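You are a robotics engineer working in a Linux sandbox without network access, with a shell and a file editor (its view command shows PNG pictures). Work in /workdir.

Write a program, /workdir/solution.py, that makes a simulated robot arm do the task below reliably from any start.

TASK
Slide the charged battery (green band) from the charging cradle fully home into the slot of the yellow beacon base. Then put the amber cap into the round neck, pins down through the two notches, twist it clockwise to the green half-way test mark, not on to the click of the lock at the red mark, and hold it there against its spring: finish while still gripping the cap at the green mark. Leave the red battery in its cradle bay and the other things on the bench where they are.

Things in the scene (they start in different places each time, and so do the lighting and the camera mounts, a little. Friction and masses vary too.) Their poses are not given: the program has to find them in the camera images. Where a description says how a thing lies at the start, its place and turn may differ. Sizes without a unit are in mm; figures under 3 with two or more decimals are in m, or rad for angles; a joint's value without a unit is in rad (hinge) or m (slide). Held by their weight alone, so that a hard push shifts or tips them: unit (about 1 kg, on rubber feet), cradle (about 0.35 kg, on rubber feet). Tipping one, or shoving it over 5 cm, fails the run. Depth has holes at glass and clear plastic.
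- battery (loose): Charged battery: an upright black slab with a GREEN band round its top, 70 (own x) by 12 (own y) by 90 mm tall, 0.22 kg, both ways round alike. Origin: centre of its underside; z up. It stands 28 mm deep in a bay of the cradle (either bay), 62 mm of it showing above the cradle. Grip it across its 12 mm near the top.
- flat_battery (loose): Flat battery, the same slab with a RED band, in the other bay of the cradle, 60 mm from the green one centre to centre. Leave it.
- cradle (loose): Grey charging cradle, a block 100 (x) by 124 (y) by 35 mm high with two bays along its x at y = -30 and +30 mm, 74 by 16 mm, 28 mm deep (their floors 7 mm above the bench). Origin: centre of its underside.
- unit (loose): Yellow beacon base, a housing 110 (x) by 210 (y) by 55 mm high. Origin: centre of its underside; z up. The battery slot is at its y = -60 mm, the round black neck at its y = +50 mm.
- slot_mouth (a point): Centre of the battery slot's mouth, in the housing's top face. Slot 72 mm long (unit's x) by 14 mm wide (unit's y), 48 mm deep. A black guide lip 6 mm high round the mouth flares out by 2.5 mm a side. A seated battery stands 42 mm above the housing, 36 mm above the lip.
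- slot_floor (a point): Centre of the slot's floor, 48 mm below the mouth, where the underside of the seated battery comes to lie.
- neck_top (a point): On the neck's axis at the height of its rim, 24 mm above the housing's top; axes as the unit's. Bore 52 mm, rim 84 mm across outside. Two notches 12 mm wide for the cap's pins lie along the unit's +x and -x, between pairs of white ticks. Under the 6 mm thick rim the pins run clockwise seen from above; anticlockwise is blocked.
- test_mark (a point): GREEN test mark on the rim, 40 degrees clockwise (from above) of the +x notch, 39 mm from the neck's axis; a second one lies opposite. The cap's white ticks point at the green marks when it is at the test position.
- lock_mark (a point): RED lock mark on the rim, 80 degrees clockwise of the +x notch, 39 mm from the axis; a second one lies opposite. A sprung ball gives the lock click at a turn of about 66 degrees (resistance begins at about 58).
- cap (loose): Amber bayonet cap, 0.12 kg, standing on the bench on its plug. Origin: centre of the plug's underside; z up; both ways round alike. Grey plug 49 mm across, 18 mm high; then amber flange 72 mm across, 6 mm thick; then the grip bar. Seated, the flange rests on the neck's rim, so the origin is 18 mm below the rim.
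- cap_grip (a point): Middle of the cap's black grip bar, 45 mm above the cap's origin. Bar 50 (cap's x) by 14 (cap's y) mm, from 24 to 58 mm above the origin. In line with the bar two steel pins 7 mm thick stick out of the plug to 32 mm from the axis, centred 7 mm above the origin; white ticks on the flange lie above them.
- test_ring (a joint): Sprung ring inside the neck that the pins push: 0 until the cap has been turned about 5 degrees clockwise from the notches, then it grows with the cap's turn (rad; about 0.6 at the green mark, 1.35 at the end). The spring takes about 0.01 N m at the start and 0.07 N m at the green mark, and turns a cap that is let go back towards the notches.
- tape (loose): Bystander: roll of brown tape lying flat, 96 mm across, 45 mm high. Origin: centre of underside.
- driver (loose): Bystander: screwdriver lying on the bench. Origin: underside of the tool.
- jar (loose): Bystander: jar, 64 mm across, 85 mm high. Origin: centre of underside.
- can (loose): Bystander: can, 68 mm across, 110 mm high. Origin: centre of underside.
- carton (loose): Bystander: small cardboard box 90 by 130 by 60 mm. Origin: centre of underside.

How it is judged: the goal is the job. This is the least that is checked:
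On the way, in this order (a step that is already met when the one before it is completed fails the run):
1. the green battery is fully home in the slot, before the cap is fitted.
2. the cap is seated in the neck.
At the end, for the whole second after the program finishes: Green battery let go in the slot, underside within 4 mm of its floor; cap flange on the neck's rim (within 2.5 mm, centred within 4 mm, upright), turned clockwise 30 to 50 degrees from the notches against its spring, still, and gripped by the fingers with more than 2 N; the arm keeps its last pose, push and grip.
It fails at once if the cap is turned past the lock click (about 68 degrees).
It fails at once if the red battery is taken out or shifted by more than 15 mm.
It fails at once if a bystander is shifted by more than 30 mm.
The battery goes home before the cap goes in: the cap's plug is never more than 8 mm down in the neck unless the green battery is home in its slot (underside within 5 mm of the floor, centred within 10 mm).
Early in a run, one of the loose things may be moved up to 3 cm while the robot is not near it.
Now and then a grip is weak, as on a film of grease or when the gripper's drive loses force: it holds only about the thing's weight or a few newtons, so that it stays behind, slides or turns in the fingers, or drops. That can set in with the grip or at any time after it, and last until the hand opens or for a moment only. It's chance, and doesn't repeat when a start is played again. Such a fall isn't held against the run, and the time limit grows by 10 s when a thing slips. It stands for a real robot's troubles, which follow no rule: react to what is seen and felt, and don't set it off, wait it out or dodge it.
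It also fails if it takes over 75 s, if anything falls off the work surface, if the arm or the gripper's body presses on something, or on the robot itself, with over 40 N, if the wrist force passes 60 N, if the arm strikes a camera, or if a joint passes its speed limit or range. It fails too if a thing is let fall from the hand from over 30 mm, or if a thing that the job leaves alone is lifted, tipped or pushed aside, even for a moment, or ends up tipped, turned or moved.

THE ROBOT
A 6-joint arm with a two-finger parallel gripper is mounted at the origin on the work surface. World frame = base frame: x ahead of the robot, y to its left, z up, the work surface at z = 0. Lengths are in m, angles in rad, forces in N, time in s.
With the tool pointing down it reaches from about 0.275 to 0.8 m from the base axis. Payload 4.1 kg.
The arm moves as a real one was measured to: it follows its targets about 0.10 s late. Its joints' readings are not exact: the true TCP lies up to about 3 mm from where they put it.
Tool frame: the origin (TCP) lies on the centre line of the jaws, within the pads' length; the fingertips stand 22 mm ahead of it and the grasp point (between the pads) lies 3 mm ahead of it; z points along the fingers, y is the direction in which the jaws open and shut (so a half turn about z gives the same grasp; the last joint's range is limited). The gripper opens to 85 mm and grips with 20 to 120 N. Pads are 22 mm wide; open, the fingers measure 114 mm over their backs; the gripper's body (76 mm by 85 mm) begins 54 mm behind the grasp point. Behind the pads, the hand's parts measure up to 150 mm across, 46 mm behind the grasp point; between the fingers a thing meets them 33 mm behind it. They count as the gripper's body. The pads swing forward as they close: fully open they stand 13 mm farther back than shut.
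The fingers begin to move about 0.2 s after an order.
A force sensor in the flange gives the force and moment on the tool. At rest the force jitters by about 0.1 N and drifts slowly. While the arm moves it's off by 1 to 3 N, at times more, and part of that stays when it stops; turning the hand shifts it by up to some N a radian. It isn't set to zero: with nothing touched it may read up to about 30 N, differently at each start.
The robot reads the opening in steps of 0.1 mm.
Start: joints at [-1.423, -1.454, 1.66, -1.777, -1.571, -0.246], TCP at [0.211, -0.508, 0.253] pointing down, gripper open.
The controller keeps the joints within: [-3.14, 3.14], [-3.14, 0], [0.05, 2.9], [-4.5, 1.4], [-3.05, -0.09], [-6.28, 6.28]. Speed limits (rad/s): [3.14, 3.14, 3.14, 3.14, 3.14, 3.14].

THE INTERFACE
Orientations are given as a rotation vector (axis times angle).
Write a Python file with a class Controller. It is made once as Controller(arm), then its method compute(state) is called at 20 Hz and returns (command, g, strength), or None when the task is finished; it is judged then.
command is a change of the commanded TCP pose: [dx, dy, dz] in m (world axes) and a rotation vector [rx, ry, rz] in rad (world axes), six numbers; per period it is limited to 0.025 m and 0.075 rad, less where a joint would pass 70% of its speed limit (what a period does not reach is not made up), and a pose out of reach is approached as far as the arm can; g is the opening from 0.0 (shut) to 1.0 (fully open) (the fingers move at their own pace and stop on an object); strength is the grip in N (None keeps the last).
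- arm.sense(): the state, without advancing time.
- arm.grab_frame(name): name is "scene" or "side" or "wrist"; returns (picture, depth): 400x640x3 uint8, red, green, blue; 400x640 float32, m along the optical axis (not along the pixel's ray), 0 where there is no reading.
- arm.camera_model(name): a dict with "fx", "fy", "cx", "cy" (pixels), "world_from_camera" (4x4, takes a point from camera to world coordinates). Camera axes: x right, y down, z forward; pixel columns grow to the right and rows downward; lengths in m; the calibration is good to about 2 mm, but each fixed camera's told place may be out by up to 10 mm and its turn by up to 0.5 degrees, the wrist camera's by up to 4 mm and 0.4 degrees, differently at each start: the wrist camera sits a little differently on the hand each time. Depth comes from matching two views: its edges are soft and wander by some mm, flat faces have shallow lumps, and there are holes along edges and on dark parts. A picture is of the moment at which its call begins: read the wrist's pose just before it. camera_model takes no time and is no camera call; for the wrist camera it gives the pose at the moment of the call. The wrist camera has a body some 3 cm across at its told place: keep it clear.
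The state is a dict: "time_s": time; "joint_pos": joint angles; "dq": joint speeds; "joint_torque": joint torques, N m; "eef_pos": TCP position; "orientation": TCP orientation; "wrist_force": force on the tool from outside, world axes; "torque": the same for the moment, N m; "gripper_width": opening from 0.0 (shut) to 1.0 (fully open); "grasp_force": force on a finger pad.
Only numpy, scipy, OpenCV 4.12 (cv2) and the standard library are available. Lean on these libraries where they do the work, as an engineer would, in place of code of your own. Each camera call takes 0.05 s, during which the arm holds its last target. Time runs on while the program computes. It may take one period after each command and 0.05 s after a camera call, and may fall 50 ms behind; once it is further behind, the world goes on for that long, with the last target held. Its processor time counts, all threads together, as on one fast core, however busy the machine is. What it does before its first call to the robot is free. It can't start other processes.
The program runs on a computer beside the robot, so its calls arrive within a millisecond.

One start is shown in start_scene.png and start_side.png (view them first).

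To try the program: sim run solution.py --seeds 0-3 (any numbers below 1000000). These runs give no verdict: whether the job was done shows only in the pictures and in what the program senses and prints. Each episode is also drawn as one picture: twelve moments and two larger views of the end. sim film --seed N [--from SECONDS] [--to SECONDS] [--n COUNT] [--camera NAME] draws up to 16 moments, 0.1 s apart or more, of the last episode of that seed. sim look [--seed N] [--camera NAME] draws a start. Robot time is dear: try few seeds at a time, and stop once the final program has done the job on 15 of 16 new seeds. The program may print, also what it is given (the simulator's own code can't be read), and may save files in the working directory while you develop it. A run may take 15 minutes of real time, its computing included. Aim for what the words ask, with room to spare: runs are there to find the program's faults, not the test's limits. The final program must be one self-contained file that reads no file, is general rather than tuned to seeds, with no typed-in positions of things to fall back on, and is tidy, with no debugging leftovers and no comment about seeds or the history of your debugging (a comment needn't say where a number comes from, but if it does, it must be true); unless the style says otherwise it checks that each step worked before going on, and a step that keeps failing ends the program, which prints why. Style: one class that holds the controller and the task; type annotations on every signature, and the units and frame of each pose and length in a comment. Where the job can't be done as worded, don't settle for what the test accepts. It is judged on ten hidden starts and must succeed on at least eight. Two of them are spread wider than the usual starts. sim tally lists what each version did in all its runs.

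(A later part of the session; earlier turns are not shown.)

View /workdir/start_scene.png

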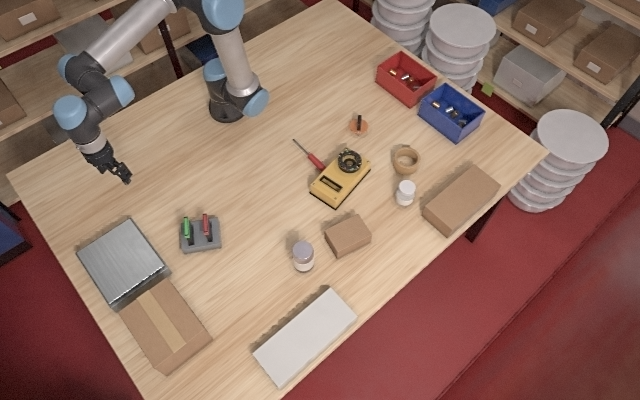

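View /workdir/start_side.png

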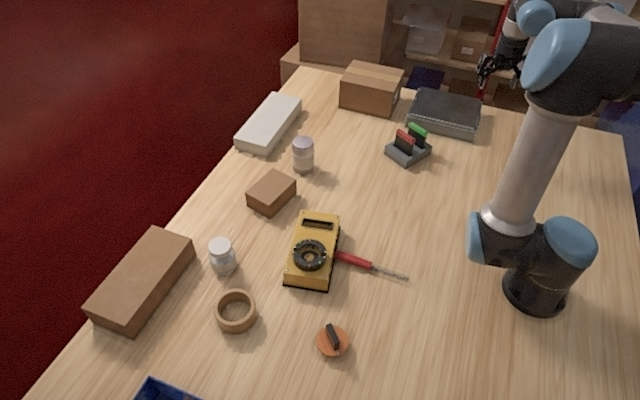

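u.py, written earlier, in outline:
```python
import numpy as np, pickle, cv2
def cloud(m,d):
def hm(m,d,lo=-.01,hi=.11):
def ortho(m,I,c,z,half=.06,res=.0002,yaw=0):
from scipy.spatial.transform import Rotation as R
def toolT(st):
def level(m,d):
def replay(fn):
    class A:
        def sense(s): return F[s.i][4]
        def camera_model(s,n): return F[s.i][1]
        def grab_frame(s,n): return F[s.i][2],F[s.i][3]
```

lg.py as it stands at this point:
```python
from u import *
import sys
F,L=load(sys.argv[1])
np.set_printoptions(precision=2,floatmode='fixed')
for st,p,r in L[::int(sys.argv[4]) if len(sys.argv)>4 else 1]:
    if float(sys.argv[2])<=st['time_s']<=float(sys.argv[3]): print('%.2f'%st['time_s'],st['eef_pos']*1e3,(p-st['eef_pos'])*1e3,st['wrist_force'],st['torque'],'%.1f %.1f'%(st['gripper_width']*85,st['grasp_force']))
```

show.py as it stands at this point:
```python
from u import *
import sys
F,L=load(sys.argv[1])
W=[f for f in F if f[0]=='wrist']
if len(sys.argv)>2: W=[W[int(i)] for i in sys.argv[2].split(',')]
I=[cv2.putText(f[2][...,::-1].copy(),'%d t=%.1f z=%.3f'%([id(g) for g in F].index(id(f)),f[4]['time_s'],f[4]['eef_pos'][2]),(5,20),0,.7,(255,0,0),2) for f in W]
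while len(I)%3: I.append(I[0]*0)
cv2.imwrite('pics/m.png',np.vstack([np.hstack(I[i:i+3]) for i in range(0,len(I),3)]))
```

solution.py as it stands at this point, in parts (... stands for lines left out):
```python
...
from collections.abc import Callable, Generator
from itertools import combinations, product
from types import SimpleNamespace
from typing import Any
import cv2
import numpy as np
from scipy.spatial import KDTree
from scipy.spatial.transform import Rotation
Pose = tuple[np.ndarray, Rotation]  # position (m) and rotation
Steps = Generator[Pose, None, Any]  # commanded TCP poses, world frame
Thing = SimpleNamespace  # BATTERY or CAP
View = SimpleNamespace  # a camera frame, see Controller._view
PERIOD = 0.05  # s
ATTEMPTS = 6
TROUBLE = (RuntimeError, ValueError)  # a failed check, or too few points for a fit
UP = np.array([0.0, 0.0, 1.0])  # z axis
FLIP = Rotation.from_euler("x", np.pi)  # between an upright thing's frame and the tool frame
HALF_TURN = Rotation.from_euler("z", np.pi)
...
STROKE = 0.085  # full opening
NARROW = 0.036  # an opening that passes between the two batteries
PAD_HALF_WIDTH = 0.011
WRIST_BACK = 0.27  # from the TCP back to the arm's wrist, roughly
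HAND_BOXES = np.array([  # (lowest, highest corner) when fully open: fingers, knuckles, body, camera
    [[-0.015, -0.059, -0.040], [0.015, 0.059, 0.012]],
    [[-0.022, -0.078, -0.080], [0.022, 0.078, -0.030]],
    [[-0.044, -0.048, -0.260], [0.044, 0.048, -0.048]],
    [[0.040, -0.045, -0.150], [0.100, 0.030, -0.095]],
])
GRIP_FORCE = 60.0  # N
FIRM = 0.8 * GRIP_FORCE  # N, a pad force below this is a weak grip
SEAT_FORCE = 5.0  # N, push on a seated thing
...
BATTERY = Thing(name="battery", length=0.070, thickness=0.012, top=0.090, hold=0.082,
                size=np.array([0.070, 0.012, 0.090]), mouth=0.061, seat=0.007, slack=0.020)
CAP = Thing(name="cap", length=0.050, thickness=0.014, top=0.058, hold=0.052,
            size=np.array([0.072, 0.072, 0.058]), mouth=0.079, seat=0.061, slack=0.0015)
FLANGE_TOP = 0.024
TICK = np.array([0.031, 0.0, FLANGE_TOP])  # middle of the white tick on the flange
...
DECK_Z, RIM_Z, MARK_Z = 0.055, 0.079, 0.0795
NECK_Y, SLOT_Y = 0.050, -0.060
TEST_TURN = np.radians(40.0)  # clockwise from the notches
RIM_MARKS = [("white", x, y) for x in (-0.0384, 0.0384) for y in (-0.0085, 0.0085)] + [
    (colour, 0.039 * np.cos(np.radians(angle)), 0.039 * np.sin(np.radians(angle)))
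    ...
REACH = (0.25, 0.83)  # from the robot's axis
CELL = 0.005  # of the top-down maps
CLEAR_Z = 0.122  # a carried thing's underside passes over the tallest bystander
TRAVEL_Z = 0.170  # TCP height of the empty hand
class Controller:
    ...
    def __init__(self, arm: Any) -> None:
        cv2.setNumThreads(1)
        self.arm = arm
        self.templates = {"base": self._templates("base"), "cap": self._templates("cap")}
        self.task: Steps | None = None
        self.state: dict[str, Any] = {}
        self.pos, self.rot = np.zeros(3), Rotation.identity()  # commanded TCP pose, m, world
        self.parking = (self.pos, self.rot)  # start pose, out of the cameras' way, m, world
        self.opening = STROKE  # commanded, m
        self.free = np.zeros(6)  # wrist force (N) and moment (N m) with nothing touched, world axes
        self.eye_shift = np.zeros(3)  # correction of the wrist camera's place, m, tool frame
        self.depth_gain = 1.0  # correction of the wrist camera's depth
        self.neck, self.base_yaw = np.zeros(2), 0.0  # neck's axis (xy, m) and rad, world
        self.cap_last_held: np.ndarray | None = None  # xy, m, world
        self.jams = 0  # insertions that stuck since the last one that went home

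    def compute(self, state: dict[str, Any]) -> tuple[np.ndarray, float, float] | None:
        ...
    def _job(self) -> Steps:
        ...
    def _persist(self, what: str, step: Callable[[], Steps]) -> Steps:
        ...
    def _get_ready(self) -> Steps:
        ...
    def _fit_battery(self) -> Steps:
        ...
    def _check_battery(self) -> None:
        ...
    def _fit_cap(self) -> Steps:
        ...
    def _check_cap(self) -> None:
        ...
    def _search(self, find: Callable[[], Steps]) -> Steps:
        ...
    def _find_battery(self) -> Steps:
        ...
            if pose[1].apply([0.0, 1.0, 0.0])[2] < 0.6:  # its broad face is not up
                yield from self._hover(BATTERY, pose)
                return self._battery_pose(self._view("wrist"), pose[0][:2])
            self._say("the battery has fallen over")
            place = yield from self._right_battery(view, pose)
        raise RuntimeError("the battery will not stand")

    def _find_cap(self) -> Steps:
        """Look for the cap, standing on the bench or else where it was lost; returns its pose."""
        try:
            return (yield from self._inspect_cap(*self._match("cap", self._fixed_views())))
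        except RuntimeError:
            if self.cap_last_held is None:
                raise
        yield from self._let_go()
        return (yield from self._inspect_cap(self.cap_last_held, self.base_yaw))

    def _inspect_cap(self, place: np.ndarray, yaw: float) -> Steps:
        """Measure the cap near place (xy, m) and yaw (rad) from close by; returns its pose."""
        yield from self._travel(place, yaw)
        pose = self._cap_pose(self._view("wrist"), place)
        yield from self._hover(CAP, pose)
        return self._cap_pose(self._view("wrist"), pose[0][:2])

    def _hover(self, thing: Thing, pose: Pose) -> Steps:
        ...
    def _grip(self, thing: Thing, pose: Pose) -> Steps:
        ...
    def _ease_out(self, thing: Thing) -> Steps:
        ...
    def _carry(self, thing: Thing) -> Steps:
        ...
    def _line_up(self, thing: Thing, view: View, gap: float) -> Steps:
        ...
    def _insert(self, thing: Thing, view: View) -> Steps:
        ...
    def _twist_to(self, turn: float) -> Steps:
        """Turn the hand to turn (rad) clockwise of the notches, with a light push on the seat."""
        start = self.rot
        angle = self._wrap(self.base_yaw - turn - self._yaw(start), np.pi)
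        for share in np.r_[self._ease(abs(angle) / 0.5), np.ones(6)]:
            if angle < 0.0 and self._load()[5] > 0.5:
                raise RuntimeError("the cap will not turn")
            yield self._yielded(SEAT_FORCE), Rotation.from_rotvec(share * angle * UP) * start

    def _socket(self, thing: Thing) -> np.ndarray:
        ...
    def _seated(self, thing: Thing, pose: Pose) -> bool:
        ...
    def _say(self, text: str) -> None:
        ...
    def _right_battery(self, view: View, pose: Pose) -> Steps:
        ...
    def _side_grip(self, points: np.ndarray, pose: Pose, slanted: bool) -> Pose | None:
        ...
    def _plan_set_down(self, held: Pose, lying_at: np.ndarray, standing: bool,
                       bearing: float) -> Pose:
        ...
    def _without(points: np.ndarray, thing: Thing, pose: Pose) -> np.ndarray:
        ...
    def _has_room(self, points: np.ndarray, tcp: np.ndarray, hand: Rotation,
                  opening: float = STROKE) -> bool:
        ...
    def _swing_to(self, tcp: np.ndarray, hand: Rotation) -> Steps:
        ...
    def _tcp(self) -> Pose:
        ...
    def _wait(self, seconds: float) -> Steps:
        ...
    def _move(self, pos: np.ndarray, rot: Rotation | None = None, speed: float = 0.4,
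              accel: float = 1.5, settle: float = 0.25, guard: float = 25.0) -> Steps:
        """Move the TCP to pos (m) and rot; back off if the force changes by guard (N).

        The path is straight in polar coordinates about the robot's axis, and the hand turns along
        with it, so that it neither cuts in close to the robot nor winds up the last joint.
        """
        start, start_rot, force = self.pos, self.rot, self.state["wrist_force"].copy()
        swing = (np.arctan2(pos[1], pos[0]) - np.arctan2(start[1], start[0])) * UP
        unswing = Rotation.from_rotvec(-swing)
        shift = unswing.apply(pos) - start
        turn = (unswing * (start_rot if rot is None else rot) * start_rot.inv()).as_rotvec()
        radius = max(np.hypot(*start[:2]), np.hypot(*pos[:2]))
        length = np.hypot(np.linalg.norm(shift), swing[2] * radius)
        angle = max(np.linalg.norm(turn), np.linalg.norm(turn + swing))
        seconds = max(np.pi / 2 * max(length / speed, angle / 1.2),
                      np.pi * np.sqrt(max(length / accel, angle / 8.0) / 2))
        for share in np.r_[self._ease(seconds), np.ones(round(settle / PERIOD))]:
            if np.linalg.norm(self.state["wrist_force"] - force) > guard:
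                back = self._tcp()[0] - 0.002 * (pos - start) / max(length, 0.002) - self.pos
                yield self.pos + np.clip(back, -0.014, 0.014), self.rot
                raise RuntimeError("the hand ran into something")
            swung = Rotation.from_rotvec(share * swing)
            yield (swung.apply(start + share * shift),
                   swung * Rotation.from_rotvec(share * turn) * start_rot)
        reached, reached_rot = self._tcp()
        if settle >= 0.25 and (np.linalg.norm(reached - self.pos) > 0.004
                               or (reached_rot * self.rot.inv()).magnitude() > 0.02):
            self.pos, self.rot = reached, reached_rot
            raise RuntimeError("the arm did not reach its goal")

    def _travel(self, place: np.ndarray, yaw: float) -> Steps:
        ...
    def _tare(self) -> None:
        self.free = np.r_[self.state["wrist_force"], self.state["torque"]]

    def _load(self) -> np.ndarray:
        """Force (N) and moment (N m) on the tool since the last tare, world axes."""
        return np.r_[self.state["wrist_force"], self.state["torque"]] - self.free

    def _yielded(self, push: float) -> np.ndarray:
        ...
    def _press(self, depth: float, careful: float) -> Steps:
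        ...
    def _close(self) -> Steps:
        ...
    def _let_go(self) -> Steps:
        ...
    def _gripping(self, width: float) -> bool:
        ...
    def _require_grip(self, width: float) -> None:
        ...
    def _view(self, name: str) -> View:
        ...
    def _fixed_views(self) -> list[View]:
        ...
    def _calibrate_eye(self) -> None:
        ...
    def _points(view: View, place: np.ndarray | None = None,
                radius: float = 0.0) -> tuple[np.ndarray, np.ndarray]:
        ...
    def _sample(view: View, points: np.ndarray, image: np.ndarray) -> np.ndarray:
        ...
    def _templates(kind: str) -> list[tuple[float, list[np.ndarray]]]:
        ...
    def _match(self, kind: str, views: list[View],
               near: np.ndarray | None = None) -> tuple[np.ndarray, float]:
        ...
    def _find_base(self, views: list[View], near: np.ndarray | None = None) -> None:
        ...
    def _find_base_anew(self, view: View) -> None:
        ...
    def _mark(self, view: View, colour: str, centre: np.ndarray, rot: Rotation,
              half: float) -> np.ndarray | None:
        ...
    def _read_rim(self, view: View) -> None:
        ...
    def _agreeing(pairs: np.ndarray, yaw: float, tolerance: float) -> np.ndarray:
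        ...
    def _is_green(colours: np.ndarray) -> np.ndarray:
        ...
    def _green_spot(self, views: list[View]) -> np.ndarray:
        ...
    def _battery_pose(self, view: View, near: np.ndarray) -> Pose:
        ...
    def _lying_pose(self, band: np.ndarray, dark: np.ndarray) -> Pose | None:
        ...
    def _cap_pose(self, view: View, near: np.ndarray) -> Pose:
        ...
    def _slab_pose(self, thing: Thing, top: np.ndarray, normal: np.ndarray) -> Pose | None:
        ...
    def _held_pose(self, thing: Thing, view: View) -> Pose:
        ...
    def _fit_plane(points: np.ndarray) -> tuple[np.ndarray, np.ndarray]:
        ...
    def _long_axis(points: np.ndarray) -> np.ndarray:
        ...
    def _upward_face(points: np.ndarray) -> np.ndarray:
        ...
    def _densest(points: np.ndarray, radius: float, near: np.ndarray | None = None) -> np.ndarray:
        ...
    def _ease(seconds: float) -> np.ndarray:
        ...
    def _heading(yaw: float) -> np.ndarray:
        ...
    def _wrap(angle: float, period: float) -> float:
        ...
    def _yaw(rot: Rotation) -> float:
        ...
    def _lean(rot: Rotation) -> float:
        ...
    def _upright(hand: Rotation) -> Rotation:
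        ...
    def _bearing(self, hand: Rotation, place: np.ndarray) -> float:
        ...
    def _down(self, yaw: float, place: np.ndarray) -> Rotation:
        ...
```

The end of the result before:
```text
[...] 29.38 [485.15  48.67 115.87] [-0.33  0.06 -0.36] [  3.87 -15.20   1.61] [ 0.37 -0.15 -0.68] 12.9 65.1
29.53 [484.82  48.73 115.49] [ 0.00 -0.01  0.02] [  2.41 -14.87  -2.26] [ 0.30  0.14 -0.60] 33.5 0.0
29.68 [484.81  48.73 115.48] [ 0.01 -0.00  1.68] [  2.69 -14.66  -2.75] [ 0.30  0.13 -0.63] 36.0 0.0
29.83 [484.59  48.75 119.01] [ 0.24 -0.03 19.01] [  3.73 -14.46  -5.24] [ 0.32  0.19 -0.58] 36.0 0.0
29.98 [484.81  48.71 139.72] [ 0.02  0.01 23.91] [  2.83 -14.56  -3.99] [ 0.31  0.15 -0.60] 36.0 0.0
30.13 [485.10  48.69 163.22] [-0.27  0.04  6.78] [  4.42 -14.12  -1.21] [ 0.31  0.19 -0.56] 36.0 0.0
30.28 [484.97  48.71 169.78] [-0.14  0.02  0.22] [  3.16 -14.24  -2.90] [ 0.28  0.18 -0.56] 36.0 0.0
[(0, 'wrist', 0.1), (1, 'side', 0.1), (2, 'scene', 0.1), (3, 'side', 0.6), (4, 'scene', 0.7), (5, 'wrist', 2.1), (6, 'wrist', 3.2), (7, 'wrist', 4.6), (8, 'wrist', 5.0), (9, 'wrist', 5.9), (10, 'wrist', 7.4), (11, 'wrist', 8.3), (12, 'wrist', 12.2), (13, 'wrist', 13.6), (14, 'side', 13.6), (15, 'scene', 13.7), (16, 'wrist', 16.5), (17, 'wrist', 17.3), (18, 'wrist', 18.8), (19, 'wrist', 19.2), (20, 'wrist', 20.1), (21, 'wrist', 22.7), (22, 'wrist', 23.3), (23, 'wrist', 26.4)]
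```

```bash
cd /workdir; python3 - <<'E'
s=open('solution.py').read()
def rep(a,b,n=1):
    global s
    assert s.count(a)>=1,a
    s=s.replace(a,b)
rep("""        start = self.rot
        angle = self._wrap(""","""        start, moments = self.rot, []  # N m about z: it drifts as the hand turns, but a jam is steep
        angle = self._wrap(""")
rep("""            if angle < 0.0 and self._load()[5] > 0.5:
""","""            moments.append(self.state["torque"][2])
            if angle < 0.0 and moments[-1] - min(moments[-4:]) > 0.45:
""")
rep("""        self.free = np.zeros(6)  # wrist force (N) and moment (N m) with nothing touched, world axes""","""        self.free = np.zeros(3)  # wrist force read with nothing touched, N, world axes""")
rep("""np.r_[self.state["wrist_force"], self.state["torque"]] - self.free""","""self.state["wrist_force"] - self.free""")
rep("""np.r_[self.state["wrist_force"], self.state["torque"]]""","""self.state["wrist_force"].copy()""")
rep("Force (N) and moment (N m) on the tool since","Force (N) on the tool since")
a=s.index("    def _find_cap("); b=s.index("    def _inspect_cap(")
s=s[:a]+'''    def _find_cap(self) -> Steps:
        """Look for the cap, where it was last held or else on the bench; returns its pose."""
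        if self.cap_last_held is not None:
            try:
                return (yield from self._inspect_cap(self.cap_last_held, self.base_yaw))
            except TROUBLE:
                yield from self._let_go()
        return (yield from self._inspect_cap(*self._match("cap", self._fixed_views())))

'''+s[b:]
open('solution.py','w').write(s)
E
awk 'length>100{print FNR": "length}' solution.py
cat solution.py rec.py - > dev.py <<'E'
_B2=Controller
class Controller(_B2):
    _n=0
    def _check_cap(s):
        super()._check_cap(); s._n+=1
        if s._n<4: raise RuntimeError('forced regrip')
E
sim run dev.py --seeds 101; f=$(ls -t d/*.pkl | head -1); python3 - $f <<'E'
from u import *
import sys
F,L=load(sys.argv[1])
f=np.array([l[0]['wrist_force'] for l in L]); d=np.linalg.norm(np.diff(f,axis=0),axis=1)
for i in np.argsort(-d)[:6]: print(round(L[i][0]['time_s'],2),d[i].round(1),f[i+1]-f[i],L[i+1][0]['gripper_width']*85,L[i][0]['eef_pos'])
T=np.array([l[0]['torque'][2] for l in L]); t=np.array([l[0]['time_s'] for l in L]); z=np.array([l[0]['eef_pos'][2] for l in L])
print(max(T[i]-T[i-3:i+1].min() for i in range(4,len(T)) if t[i]>25 and z[i]<.12))
E
```

```text
326: 101
seed 101: ran (63.19 s, 0.79 s of it while the program computed)
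  peaks (forces smoothed over 0.04 s; joint_speed as a share of its limit): {'wrist_N': 10.2, 'joint_speed': 0.36}
  printed:
    d/r_10d6ed.pkl
    [  6.4 s] fitting the battery: the grip on the battery is weak
    [ 11.6 s] fitting the battery: the grip on the battery is weak
    [ 24.0 s] battery home, +0.6 mm from the slot's floor
    [ 38.7 s] done: cap turned 38.5 deg, +0.1 mm from its seat, 1.1 mm off centre, gripped with 61 N
    [ 41.6 s] fitting the cap: forced regrip
    [ 46.4 s] done: cap turned 38.2 deg, +0.1 mm from its seat, 1.1 mm off centre, gripped with 60 N
    [ 49.3 s] fitting the cap: forced regrip
    [ 54.0 s] done: cap turned 38.6 deg, +0.0 mm from its seat, 0.8 mm off centre, gripped with 60 N
    [ 57.0 s] fitting the cap: forced regrip
    [ 61.8 s] done: cap turned 38.9 deg, +0.0 mm from its seat, 0.6 mm off centre, gripped with 60 N
seed 101 drawn, picture: /workdir/pics/film_34_101.png
1 run
56.0 5.3 [-0.4789 -0.0762 -5.3081] 18.899063231850118 [0.4845 0.0489 0.1129]
22.24 4.7 [-0.636   1.0825  4.5314] 11.057962529274004 [ 0.49   -0.062   0.0898]
48.3 4.7 [-0.2593 -0.2349 -4.6592] 18.899063231850118 [0.4847 0.0491 0.1129]
22.19 4.6 [-0.2365  0.3133  4.5884] 11.057962529274004 [ 0.49  -0.062  0.09 ]
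36.2 4.5 [-0.8747  0.0745  4.3708] 13.06850117096019 [0.4843 0.0491 0.1126]
40.65 4.3 [-0.6351  0.6971 -4.1451] 18.899063231850118 [0.4843 0.0493 0.1125]
0.14028493056973915
```

```bash
cd /workdir; python3 lg.py d/r_10d6ed.pkl 4.4 5.4 2; echo; python3 lg.py d/r_10d6ed.pkl 9.6 10.7 2; sed -i 's/  # N m about z: it drifts as the hand turns, but a jam is steep/  # N m about z: drifts as the hand turns; a jam is steep/' solution.py; awk 'length>100' solution.py; sed -n 535,700p solution.py
```

```text
4.47 [ 400.36 -315.14   89.57] [ 0.00  0.02 -0.00] [  3.69 -13.49  -2.27] [ 0.29  0.14 -0.45] 15.3 0.0
4.57 [ 400.37 -315.19   89.66] [-0.01  0.08 -0.10] [  2.91 -13.54  -0.50] [ 0.29  0.26 -0.47] 11.1 60.0
4.72 [ 400.34 -315.17   89.71] [0.02 0.05 5.86] [  3.57 -13.89  -4.11] [ 0.16  0.10 -0.45] 11.1 59.5
4.82 [ 400.18 -314.90   92.72] [ 0.17 -0.21  8.84] [  3.93 -13.18  -4.98] [ 0.32  0.13 -0.44] 11.7 17.9
4.92 [ 400.36 -315.08   99.12] [-0.00 -0.04  2.44] [  4.35 -12.80  -3.51] [ 0.49  0.19 -0.43] 11.7 14.1
5.02 [ 400.40 -315.10  101.24] [-0.04 -0.02  0.32] [  3.48 -13.13  -3.90] [ 0.43  0.15 -0.44] 11.7 13.1
5.17 [ 400.37 -315.07  101.49] [-0.01 -0.05  0.08] [  4.25 -13.56  -3.76] [ 0.36  0.06 -0.46] 11.6 15.8
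5.27 [ 400.36 -315.06  101.50] [-0.01 -0.05  0.07] [  4.12 -13.47  -3.76] [ 0.33  0.07 -0.45] 11.6 16.1
5.37 [ 400.37 -315.12  101.54] [-0.01  0.00  0.03] [  3.87 -13.89  -2.66] [ 0.31  0.18 -0.46] 17.5 0.0

9.67 [ 400.81 -315.10   89.56] [ 0.00 -0.03  0.04] [  3.52 -13.34  -2.88] [ 0.30  0.18 -0.43] 22.7 0.0
9.77 [ 400.85 -315.19   89.70] [-0.04  0.07 -0.11] [  2.46 -11.96  -0.49] [ 0.57  0.41 -0.45] 11.1 60.0
9.87 [ 400.83 -315.16   89.69] [-0.02  0.04  1.66] [  2.94 -12.38  -0.71] [ 0.43  0.29 -0.46] 11.1 59.9
10.02 [ 400.69 -314.95   90.41] [ 0.11 -0.17  9.43] [  3.16 -13.38  -5.75] [ 0.32  0.17 -0.46] 11.6 25.5
10.12 [ 400.73 -315.00   96.25] [ 0.08 -0.12  5.34] [  3.41 -13.18  -3.18] [ 0.51  0.15 -0.47] 11.9 5.7
10.22 [ 400.91 -315.12  100.75] [-0.10  0.00  0.84] [  4.25 -13.21  -3.16] [ 0.60  0.16 -0.45] 11.9 5.1
10.37 [ 400.86 -315.08  101.56] [-0.05 -0.04  0.04] [  4.79 -12.73  -3.12] [ 0.49  0.13 -0.43] 11.9 4.8
10.47 [ 400.83 -315.05  101.54] [-0.03 -0.07  0.05] [  4.58 -13.19  -3.12] [ 0.46  0.09 -0.44] 11.9 4.8
10.57 [ 400.84 -315.05  101.56] [-0.03 -0.07  0.04] [  4.64 -12.82  -3.10] [ 0.45  0.11 -0.43] 11.9 4.8
10.67 [ 400.82 -315.10  101.56] [-0.01 -0.02  0.03] [  4.56 -13.21  -3.00] [ 0.32  0.21 -0.43] 25.1 0.0
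            if not pushing:
                speed = 0.007 if gone > depth - 0.005 else 0.012 if gone < careful else 0.035
                pos[2] = self.pos[2] - speed * PERIOD
            yield pos, self.rot
        for _ in range(8):
            yield self._yielded(SEAT_FORCE), self.rot

    def _close(self) -> Steps:
        """Shut the fingers until they stop."""
        self.opening = 0.0
        yield from self._wait(0.3)
        for _ in range(20):
            width = self.state["gripper_width"]
            yield from self._wait(0.1)
            if abs(self.state["gripper_width"] - width) < 0.003:
                return

    def _let_go(self) -> Steps:
        """Open the fingers if they are shut, and rise clear."""
        if self.opening == 0.0:
            self.opening = STROKE if self.state["gripper_width"] * STROKE > NARROW else NARROW
            yield from self._wait(0.5)
        if self.pos[2] < TRAVEL_Z - 0.001:
            yield from self._move(np.r_[self.pos[:2], TRAVEL_Z])

    def _gripping(self, width: float) -> bool:
        """Whether the fingers are shut on something of that width (m)."""
        return self.opening == 0.0 and abs(self.state["gripper_width"] * STROKE - width) < 0.005

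    def _require_grip(self, width: float) -> None:
        if not self._gripping(width):
            raise RuntimeError("it has slipped out of the fingers")

    # ------------------------------------------------------------------ cameras

    def _view(self, name: str) -> View:
        """Take a picture and level it on the bench.

        Gives rgb (1 = as bright as the bench), xyz (m, NaN without depth), the camera's pose
        (origin, axes) and the TCP pose (tcp, tool), all in the world frame.
        """
        self.state = self.arm.sense()
        model = self.arm.camera_model(name)
        rgb, depth = self.arm.grab_frame(name)
        tcp, tool = self._tcp()
        mount = np.array(model["world_from_camera"])
        axes, origin, pivot = mount[:3, :3], mount[:3, 3], mount[:3, 3]
        if name == "wrist":
            depth, origin, pivot = depth * self.depth_gain, origin + tool.apply(self.eye_shift), tcp
        row, col = np.indices(depth.shape, np.float32)
        local = np.dstack([(col - model["cx"]) / model["fx"] * depth,  # m, camera frame
                           (row - model["cy"]) / model["fy"] * depth, depth]).astype(np.float32)
        local[depth <= 0] = np.nan
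        bench = local[::5, ::5].reshape(-1, 3) @ axes.T
        bench = bench[np.abs(bench[:, 2] + origin[2]) < 0.025]
        if len(bench) < 100:
            raise RuntimeError(f"the {name} camera does not see the bench")
        centre, normal = self._fit_plane(bench)
        level = Rotation.from_rotvec(np.cross(normal, UP)).as_matrix()
        axes, origin = level @ axes, pivot + level @ (origin - pivot)
        origin[2] = -centre @ normal
        xyz = local @ axes.T.astype(np.float32) + origin.astype(np.float32)
        light = np.median(rgb[::5, ::5][np.abs(xyz[::5, ::5, 2]) < 0.01].mean(axis=1))
        return View(rgb=rgb.astype(np.float32) / np.float32(light), xyz=xyz, model=model,
                    origin=origin, axes=axes, tcp=tcp, tool=tool)

    def _fixed_views(self) -> list[View]:
        return [self._view("side"), self._view("scene")]

    def _calibrate_eye(self) -> None:
        """Correct the wrist camera's place and depth from where it sees the open finger pads."""
        self.eye_shift, self.depth_gain = np.zeros(3), 1.0
        view = self._view("wrist")
        points = view.tool.inv().apply(view.xyz[view.xyz[..., 2] > 0] - view.tcp)  # m, tool frame
        points = points[(np.abs(points[:, 2] + 0.010) < 0.008) & (np.abs(points[:, 0]) < 0.02)]
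        corners = np.zeros((2, 3))  # m, tool frame: where each pad's inner face meets its front
        for side, corner in zip((-1, 1), corners):
            x, y, _ = points[np.abs(points[:, 1] - side * STROKE / 2) < 0.009].T
            if len(x) < 100:
                raise RuntimeError("the wrist camera does not see the fingers")
            front = np.percentile(x, 90)
            corner[1] = np.median(y[np.abs(x - front + 0.009) < 0.005])
            corner[0] = np.median(x[(np.abs(side * (y - corner[1]) - 0.0035) < 0.0015)
                                    & (x > front - 0.004)])
        gain = self.state["gripper_width"] * STROKE / (corners[1, 1] - corners[0, 1])
        eye = view.tool.inv().apply(view.origin - view.tcp)
        shift = [PAD_HALF_WIDTH, 0.0] - (eye + gain * (corners.mean(axis=0) - eye))[:2]
        if not (abs(gain - 1.0) < 0.04 and np.linalg.norm(shift) < 0.01):
            raise RuntimeError("the fingers are not where the wrist camera should see them")
        self.eye_shift, self.depth_gain = np.r_[shift, 0.0], float(gain)

    @staticmethod
    def _points(view: View, place: np.ndarray | None = None,
                radius: float = 0.0) -> tuple[np.ndarray, np.ndarray]:
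        """Points (m) and colours below the hand: within radius (m) of place (m), or in reach."""
        x, y, z = np.moveaxis(view.xyz, -1, 0)
        if place is None:
            keep = (np.hypot(x, y) > REACH[0]) & (np.hypot(x, y) < REACH[1]) & (x > 0.0)
        else:
            keep = np.hypot(x - place[0], y - place[1]) < radius
        robot = np.uint8(z > min(view.tcp[2] - 0.03, 0.16))  # depth is smeared along its outline
        keep &= (z > -0.02) & (cv2.dilate(robot, np.ones((15, 15), np.uint8)) == 0)
        if keep.sum() < 50:
            raise RuntimeError("the place is out of sight")
        return view.xyz[keep].astype(float), view.rgb[keep]

    @staticmethod
    def _sample(view: View, points: np.ndarray, image: np.ndarray) -> np.ndarray:
        """An image's values where a grid of points (m) appears in the view."""
        x, y, z = np.moveaxis((points - view.origin) @ view.axes, -1, 0)
        model = view.model
        return cv2.remap(image, (x / z * model["fx"] + model["cx"]).astype(np.float32),
                         (y / z * model["fy"] + model["cy"]).astype(np.float32), cv2.INTER_LINEAR)

    # ------------------------------------------------------------------ finding things

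    @staticmethod
    def _templates(kind: str) -> list[tuple[float, list[np.ndarray]]]:
        """Per yaw (rad), the weighted top-down masks of the regions that _match tests."""
        count = round((0.14 if kind == "base" else 0.06) / CELL)
        grid = (np.mgrid[-count:count + 1, -count:count + 1].T @ [1j, 1]) * CELL
        templates = []
        for yaw in np.radians(np.arange(0, 360, 6) if kind == "base" else np.arange(0, 180, 10)):
            own = grid * np.exp(-1j * yaw)  # x + iy, m, the thing's own frame
            x, y = np.abs(own.real), own.imag
            if kind == "base":
                edge, neck = np.maximum(x - 0.055, np.abs(y) - 0.105), np.abs(own - 1j * NECK_Y)
                slot = np.maximum(x - 0.040, np.abs(y - SLOT_Y) - 0.011)
                regions = [(0.35, (edge < -0.003) & (neck > 0.046) & (slot > 0.004)),
                           (0.30, (neck > 0.027) & (neck < 0.042)), (0.15, slot < 0.0),
                           (0.20, (edge > 0.008) & (edge < 0.020))]
            else:
                bar, ring = np.maximum(x - 0.025, np.abs(y) - 0.007), np.abs(own)
                regions = [(0.4, (ring < 0.035) & (bar > 0.002)), (0.3, bar < 0.0),
                           (0.3, (ring > 0.042) & (ring < 0.055))]
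            templates.append((yaw, [np.float32(w * m / m.sum()) for w, m in regions]))
        return templates

    def _match(self, kind: str, views: list[View],
               near: np.ndarray | None = None) -> tuple[np.ndarray, float]:
        """Best place (xy, m) and yaw (rad) of the base or the cap, by height and colour."""
        best, found = 0.3, None
        for view in views:
            points, colours = self._points(view, near, 0.22)
            z, (red, green, blue), light = points[:, 2], colours.T, colours.mean(axis=1)
            if kind == "base":
                deck = np.abs(z - DECK_Z) < 0.012
                tests = [deck * (0.4 + 0.3 * (green > 1.2 * blue) + 0.3 * (light > 0.5)),
                         (np.abs(z - RIM_Z) < 0.015) * (0.7 + 0.3 * (light < 0.7)),
                         ((z > 0.01) & (light < 0.7)) | (z > 0.085), ~deck]
            else:
                tests = [(np.abs(z - 0.028) < 0.016) & (red > 1.15 * green) & (red < 2.2 * green),
                         (np.abs(z - 0.048) < 0.020) & (light < 0.8), z < 0.014]
            corner = points[:, :2].min(axis=0)
            cells = ((points[:, :2] - corner) / CELL).astype(int)
            shape = cells.max(axis=0) + 1
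            index = np.ravel_multi_index(cells.T, shape)
            counts = np.maximum(np.bincount(index, minlength=shape.prod()), 1)
            layers = [np.float32(np.bincount(index, 2.0 * test - 1.0, shape.prod()) / counts)
                      .reshape(shape) for test in tests]
            for yaw, masks in self.templates[kind]:
                scores = sum(cv2.filter2D(layer, -1, mask, borderType=cv2.BORDER_CONSTANT)
                             for layer, mask in zip(layers, masks))
                _, score, _, (col, row) = cv2.minMaxLoc(scores)
                if score > best:
                    best, found = score, (corner + (np.array([row, col]) + 0.5) * CELL, yaw)
```

```bash
cd /workdir; sim run solution.py --seeds 200-203 | grep -v drawn; sim run solution.py --seeds 204-207 | grep -v drawn
```

```text
seed 200: ran (29.8 s, 0.95 s of it while the program computed)
  peaks (forces smoothed over 0.04 s; joint_speed as a share of its limit): {'wrist_N': 9.93, 'joint_speed': 0.36}
  printed:
    [ 15.1 s] battery home, +0.0 mm from the slot's floor
    [ 28.4 s] done: cap turned 38.8 deg, -0.7 mm from its seat, 0.9 mm off centre, gripped with 60 N
seed 201: ran (27.67 s, 0.97 s of it while the program computed)
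  peaks (forces smoothed over 0.04 s; joint_speed as a share of its limit): {'wrist_N': 11.94, 'joint_speed': 0.36}
  printed:
    [ 13.8 s] battery home, +0.5 mm from the slot's floor
    [ 26.3 s] done: cap turned 40.3 deg, -0.0 mm from its seat, 0.3 mm off centre, gripped with 61 N
seed 202: ran (29.04 s, 1.09 s of it while the program computed)
  peaks (forces smoothed over 0.04 s; joint_speed as a share of its limit): {'wrist_N': 5.99, 'joint_speed': 0.36}
  printed:
    [ 14.3 s] battery home, +0.3 mm from the slot's floor
    [ 27.7 s] done: cap turned 38.8 deg, -0.2 mm from its seat, 0.6 mm off centre, gripped with 60 N
seed 203: ran (30.59 s, 0.99 s of it while the program computed)
  peaks (forces smoothed over 0.04 s; joint_speed as a share of its limit): {'wrist_N': 7.78, 'joint_speed': 0.36}
  printed:
    [ 15.4 s] battery home, +0.1 mm from the slot's floor
    [ 29.2 s] done: cap turned 39.7 deg, -0.6 mm from its seat, 1.4 mm off centre, gripped with 58 N
4 run
seed 204: ran (28.63 s, 1.03 s of it while the program computed)
  peaks (forces smoothed over 0.04 s; joint_speed as a share of its limit): {'wrist_N': 9.0, 'joint_speed': 0.36}
  printed:
    [ 13.7 s] battery home, +0.8 mm from the slot's floor
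    [ 27.3 s] done: cap turned 38.1 deg, +0.4 mm from its seat, 1.1 mm off centre, gripped with 60 N
seed 205: ran (28.16 s, 0.96 s of it while the program computed)
  peaks (forces smoothed over 0.04 s; joint_speed as a share of its limit): {'wrist_N': 6.77, 'joint_speed': 0.34}
  printed:
    [ 13.6 s] battery home, +0.4 mm from the slot's floor
    [ 26.8 s] done: cap turned 40.0 deg, +0.0 mm from its seat, 0.0 mm off centre, gripped with 61 N
seed 206: ran (30.7 s, 0.7 s of it while the program computed)
  peaks (forces smoothed over 0.04 s; joint_speed as a share of its limit): {'wrist_N': 7.89, 'joint_speed': 0.37}
  printed:
    [ 14.9 s] battery home, +0.2 mm from the slot's floor
    [ 29.4 s] done: cap turned 39.5 deg, -0.2 mm from its seat, 0.3 mm off centre, gripped with 60 N
seed 207: ran (27.98 s, 0.98 s of it while the program computed)
  peaks (forces smoothed over 0.04 s; joint_speed as a share of its limit): {'wrist_N': 8.19, 'joint_speed': 0.37}
  printed:
    [ 14.1 s] battery home, +0.5 mm from the slot's floor
    [ 26.6 s] done: cap turned 40.0 deg, -0.1 mm from its seat, 0.1 mm off centre, gripped with 60 N
4 run
```

```bash
cd /workdir; sim tally solution.py | tail -30; ls -t pics | head -12; md5sum solution.py
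```

```text
versions 1-5: 11 runs
version 6, devb.py: 2 runs, on seeds 16-17; peak wrist force 3 N, highest fall 88 mm, largest shift of a thing to be left alone 0 mm
version 7, devb.py: 1 runs, on seeds 17; peak wrist force 29 N, highest fall 98 mm, largest shift of a thing to be left alone 0 mm
version 8, devc.py: 3 runs, on seeds 18-20; peak wrist force 19 N, highest fall 55 mm, largest shift of a thing to be left alone 0 mm
version 9, devb.py: 2 runs, on seeds 21-22; peak wrist force 12 N, highest fall 87 mm, largest shift of a thing to be left alone 0 mm
version 10, devb.py: 1 runs, on seeds 21; peak wrist force 3 N, highest fall 83 mm, largest shift of a thing to be left alone 1 mm
version 11, devb.py: 2 runs, on seeds 23-24; peak wrist force 20 N, highest fall 48 mm, largest shift of a thing to be left alone 0 mm
version 12, devb.py: 1 runs, on seeds 21; peak wrist force 9 N, highest fall 75 mm, largest shift of a thing to be left alone 1 mm
version 13, devb.py: 1 runs, on seeds 24; peak wrist force 13 N, highest fall 34 mm, largest shift of a thing to be left alone 0 mm
version 14, solution.py: 8 runs, on seeds 100-107; peak wrist force 34 N, highest fall 0 mm, largest shift of a thing to be left alone 0 mm
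version 15, dev.py: 1 runs, on seeds 101; peak wrist force 12 N, highest fall 0 mm, largest shift of a thing to be left alone 0 mm
version 16, dev.py: 1 runs, on seeds 101; peak wrist force 10 N, highest fall 0 mm, largest shift of a thing to be left alone 0 mm
version 17, solution.py as it stands: 8 runs, on seeds 200-207; peak wrist force 12 N, highest fall 0 mm, largest shift of a thing to be left alone 0 mm
film_42_207.png
film_42_206.png
film_42_205.png
film_42_204.png
film_38_203.png
film_38_202.png
film_38_201.png
film_38_200.png
film_34_101.png
film_33_101.png
film_32_107.png
film_32_106.png
80f61605e0d915a683a2985604834e93  solution.py
```

```bash
cd /workdir; sim run solution.py --seeds 208-211 | grep -v drawn; sim run solution.py --seeds 212-215 | grep -v drawn; sim tally solution.py | tail -1
```

```text
seed 208: ran (42.38 s, 0.97 s of it while the program computed)
  peaks (forces smoothed over 0.04 s; joint_speed as a share of its limit): {'wrist_N': 8.47, 'joint_speed': 0.37}
  printed:
    [  7.6 s] fitting the battery: the grip on the battery is weak
    [ 21.7 s] battery home, +0.6 mm from the slot's floor
    [ 27.8 s] fitting the cap: the grip on the cap is weak
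    [ 41.0 s] done: cap turned 40.6 deg, +0.4 mm from its seat, 1.0 mm off centre, gripped with 62 N
seed 209: ran (37.63 s, 1.03 s of it while the program computed)
  peaks (forces smoothed over 0.04 s; joint_speed as a share of its limit): {'wrist_N': 8.16, 'joint_speed': 0.37}
  printed:
    [ 14.9 s] battery home, +0.3 mm from the slot's floor
    [ 31.5 s] fitting the cap: cap turned 38.6 deg, -0.3 mm from its seat, 1.1 mm off centre, gripped with 13 N
    [ 36.3 s] done: cap turned 37.8 deg, -0.3 mm from its seat, 1.5 mm off centre, gripped with 60 N
seed 210: ran (28.49 s, 0.69 s of it while the program computed)
  peaks (forces smoothed over 0.04 s; joint_speed as a share of its limit): {'wrist_N': 9.28, 'joint_speed': 0.36}
  printed:
    [ 14.0 s] battery home, +0.5 mm from the slot's floor
    [ 27.1 s] done: cap turned 39.7 deg, +0.0 mm from its seat, 0.2 mm off centre, gripped with 60 N
seed 211: ran (28.77 s, 1.02 s of it while the program computed)
  peaks (forces smoothed over 0.04 s; joint_speed as a share of its limit): {'wrist_N': 9.66, 'joint_speed': 0.35}
  printed:
    [ 14.2 s] battery home, +0.7 mm from the slot's floor
    [ 27.4 s] done: cap turned 40.0 deg, +0.3 mm from its seat, 0.2 mm off centre, gripped with 59 N
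4 run
seed 212: ran (29.04 s, 0.69 s of it while the program computed)
  peaks (forces smoothed over 0.04 s; joint_speed as a share of its limit): {'wrist_N': 9.89, 'joint_speed': 0.37}
  printed:
    [ 14.4 s] battery home, +0.5 mm from the slot's floor
    [ 27.7 s] done: cap turned 39.4 deg, +0.3 mm from its seat, 0.4 mm off centre, gripped with 61 N
seed 213: ran (34.4 s, 1.0 s of it while the program computed)
  peaks (forces smoothed over 0.04 s; joint_speed as a share of its limit): {'wrist_N': 8.49, 'joint_speed': 0.29}
  printed:
    [  7.1 s] fitting the battery: the grip on the battery is weak
    [ 18.4 s] battery home, +0.5 mm from the slot's floor
    [ 33.0 s] done: cap turned 39.8 deg, +0.1 mm from its seat, 0.6 mm off centre, gripped with 61 N
seed 214: ran (29.43 s, 1.78 s of it while the program computed)
  peaks (forces smoothed over 0.04 s; joint_speed as a share of its limit): {'wrist_N': 17.09, 'joint_speed': 0.36}
  printed:
    [ 15.6 s] battery home, +0.8 mm from the slot's floor
    [ 28.1 s] done: cap turned 40.2 deg, +0.6 mm from its seat, 0.7 mm off centre, gripped with 61 N
seed 215: ran (34.94 s, 1.04 s of it while the program computed)
  peaks (forces smoothed over 0.04 s; joint_speed as a share of its limit): {'wrist_N': 7.14, 'joint_speed': 0.36}
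  printed:
    [  6.5 s] fitting the battery: the grip on the battery is weak
    [ 19.2 s] battery home, +0.6 mm from the slot's floor
    [ 33.6 s] done: cap turned 38.7 deg, +0.2 mm from its seat, 0.9 mm off centre, gripped with 61 N
4 run
version 17, solution.py as it stands: 16 runs, on seeds 200-215; peak wrist force 17 N, highest fall 0 mm, largest shift of a thing to be left alone 0 mm
```

```bash
cd /workdir; python3 - <<'E'
import cv2,glob,numpy as np,ast
T=[]
for s in range(200,216):
    I=cv2.imread(sorted(glob.glob(f'pics/film_*_{s}.png'))[-1])[675:,:600]
    T.append(cv2.putText(cv2.resize(I,(480,360),interpolation=cv2.INTER_AREA),str(s),(400,30),0,.9,(255,0,0),2))
cv2.imwrite('pics/m.png',np.vstack([np.hstack(T[i:i+4]) for i in range(0,16,4)]))
t=ast.parse(open('solution.py').read())
print('classes',[n.name for n in ast.walk(t) if isinstance(n,ast.ClassDef)])
fs=[n for n in ast.walk(t) if isinstance(n,ast.FunctionDef)]
print('unannotated',[f.name for f in fs if f.returns is None or any(a.annotation is None and a.arg!='self' for a in f.args.args)])
used={n.attr for n in ast.walk(t) if isinstance(n,ast.Attribute)}
print('unused',[f.name for f in fs if f.name not in used])
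E
grep -niE "seed|debug|open\(|pickle" solution.py; md5sum solution.py
```

View /workdir/pics/m.png

```text
classes ['Controller']
unannotated []
unused ['__init__', 'compute']
923:        tree, seeds = KDTree(points), points[::len(points) // 100 + 1]
924:        merit = tree.query_ball_point(seeds, radius, return_length=True).astype(float)
926:            merit /= 0.03 + np.linalg.norm(seeds[:, :2] - near, axis=1)
927:        centre = points[tree.query_ball_point(seeds[merit.argmax()], radius)].mean(axis=0)
80f61605e0d915a683a2985604834e93  solution.py
```

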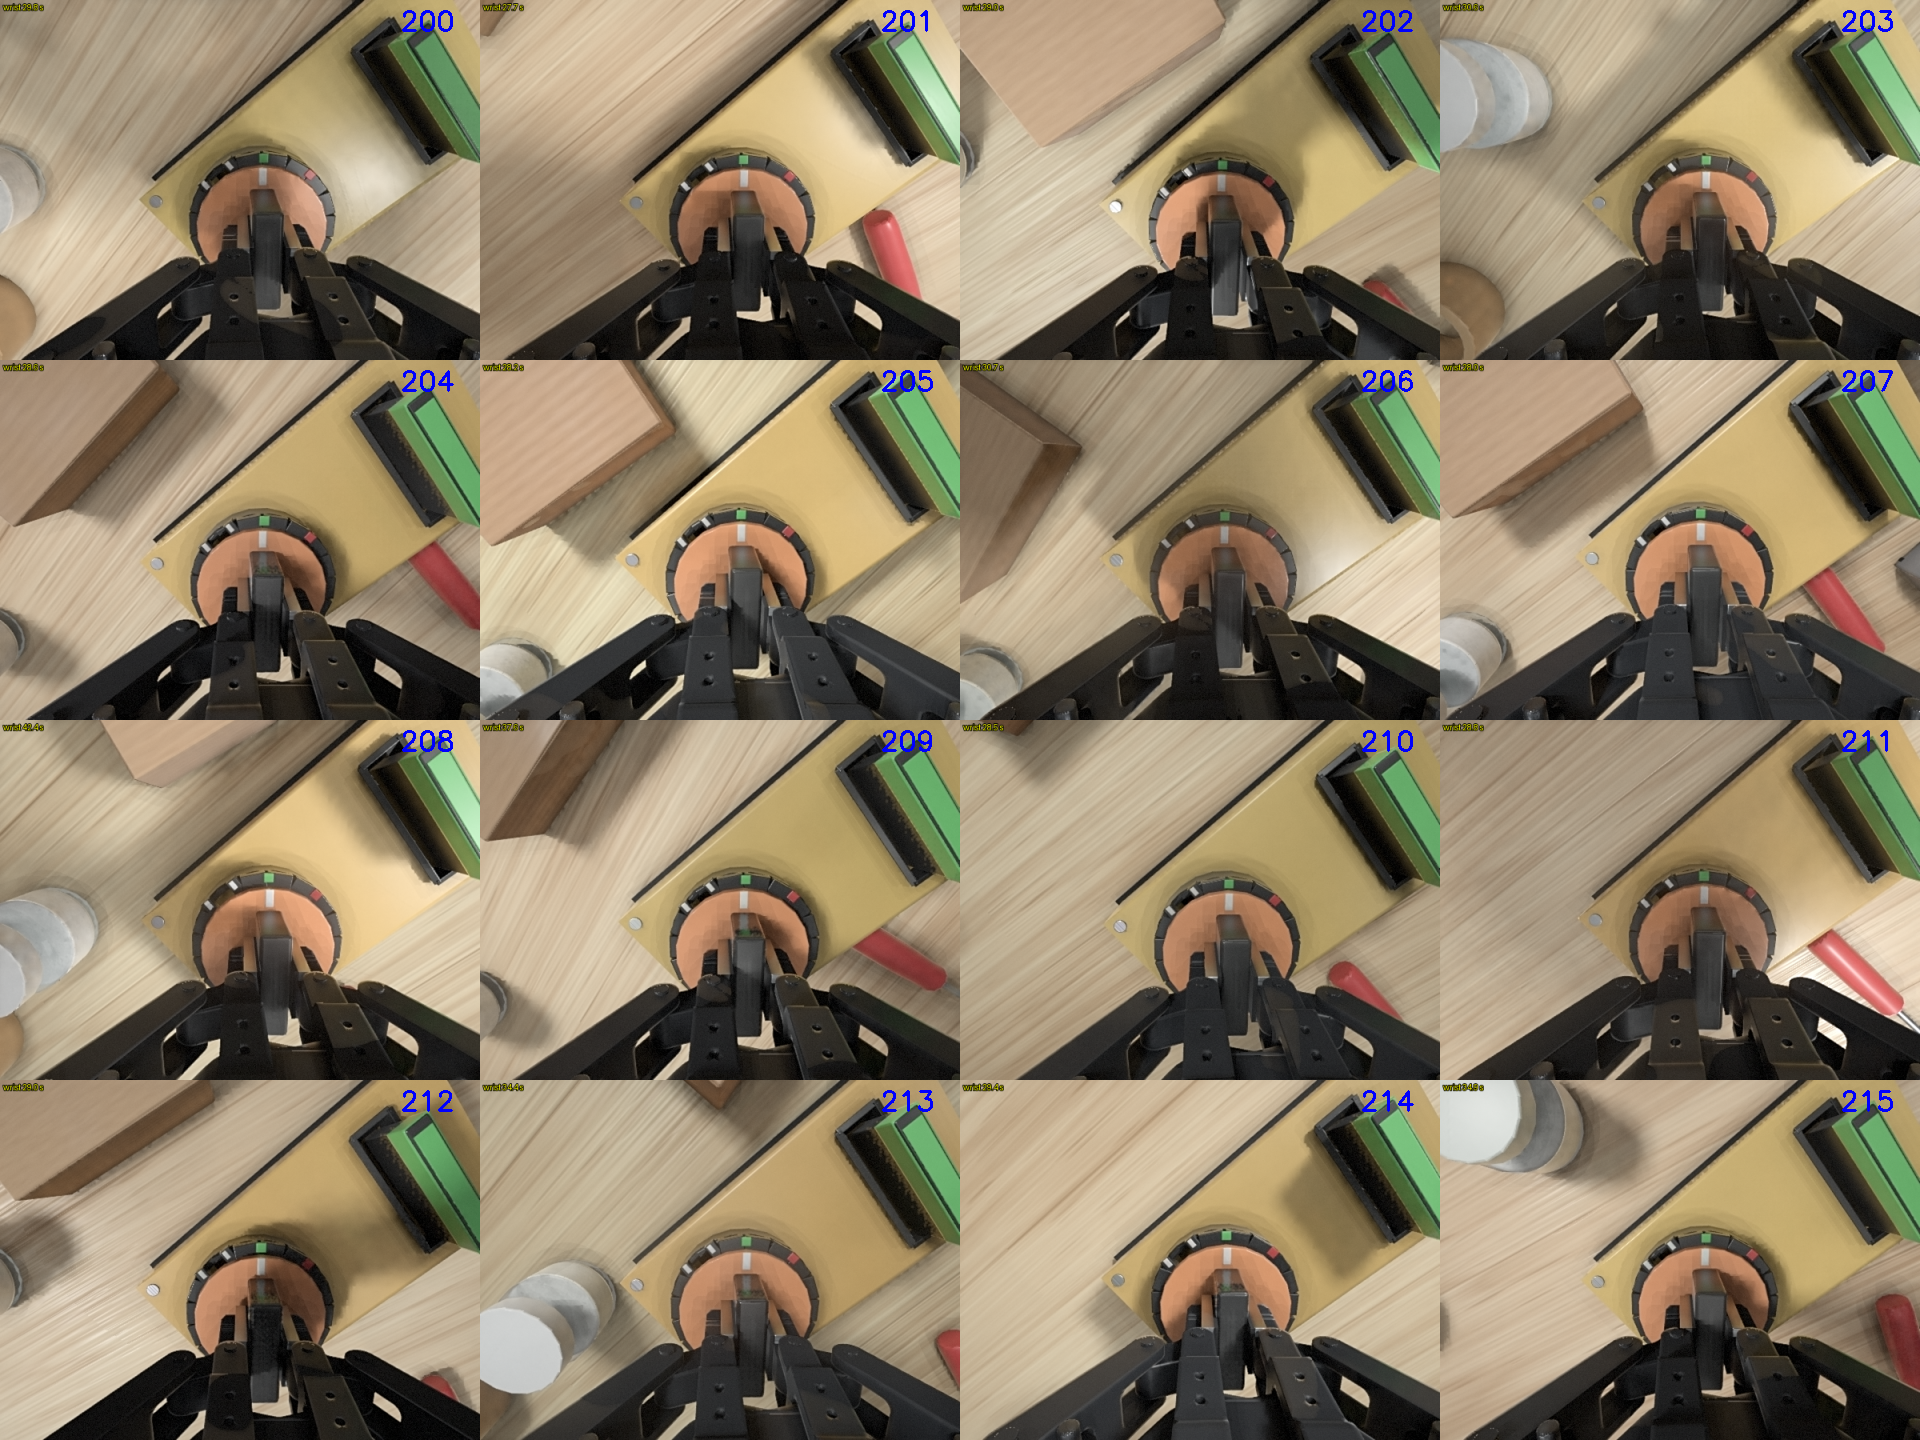

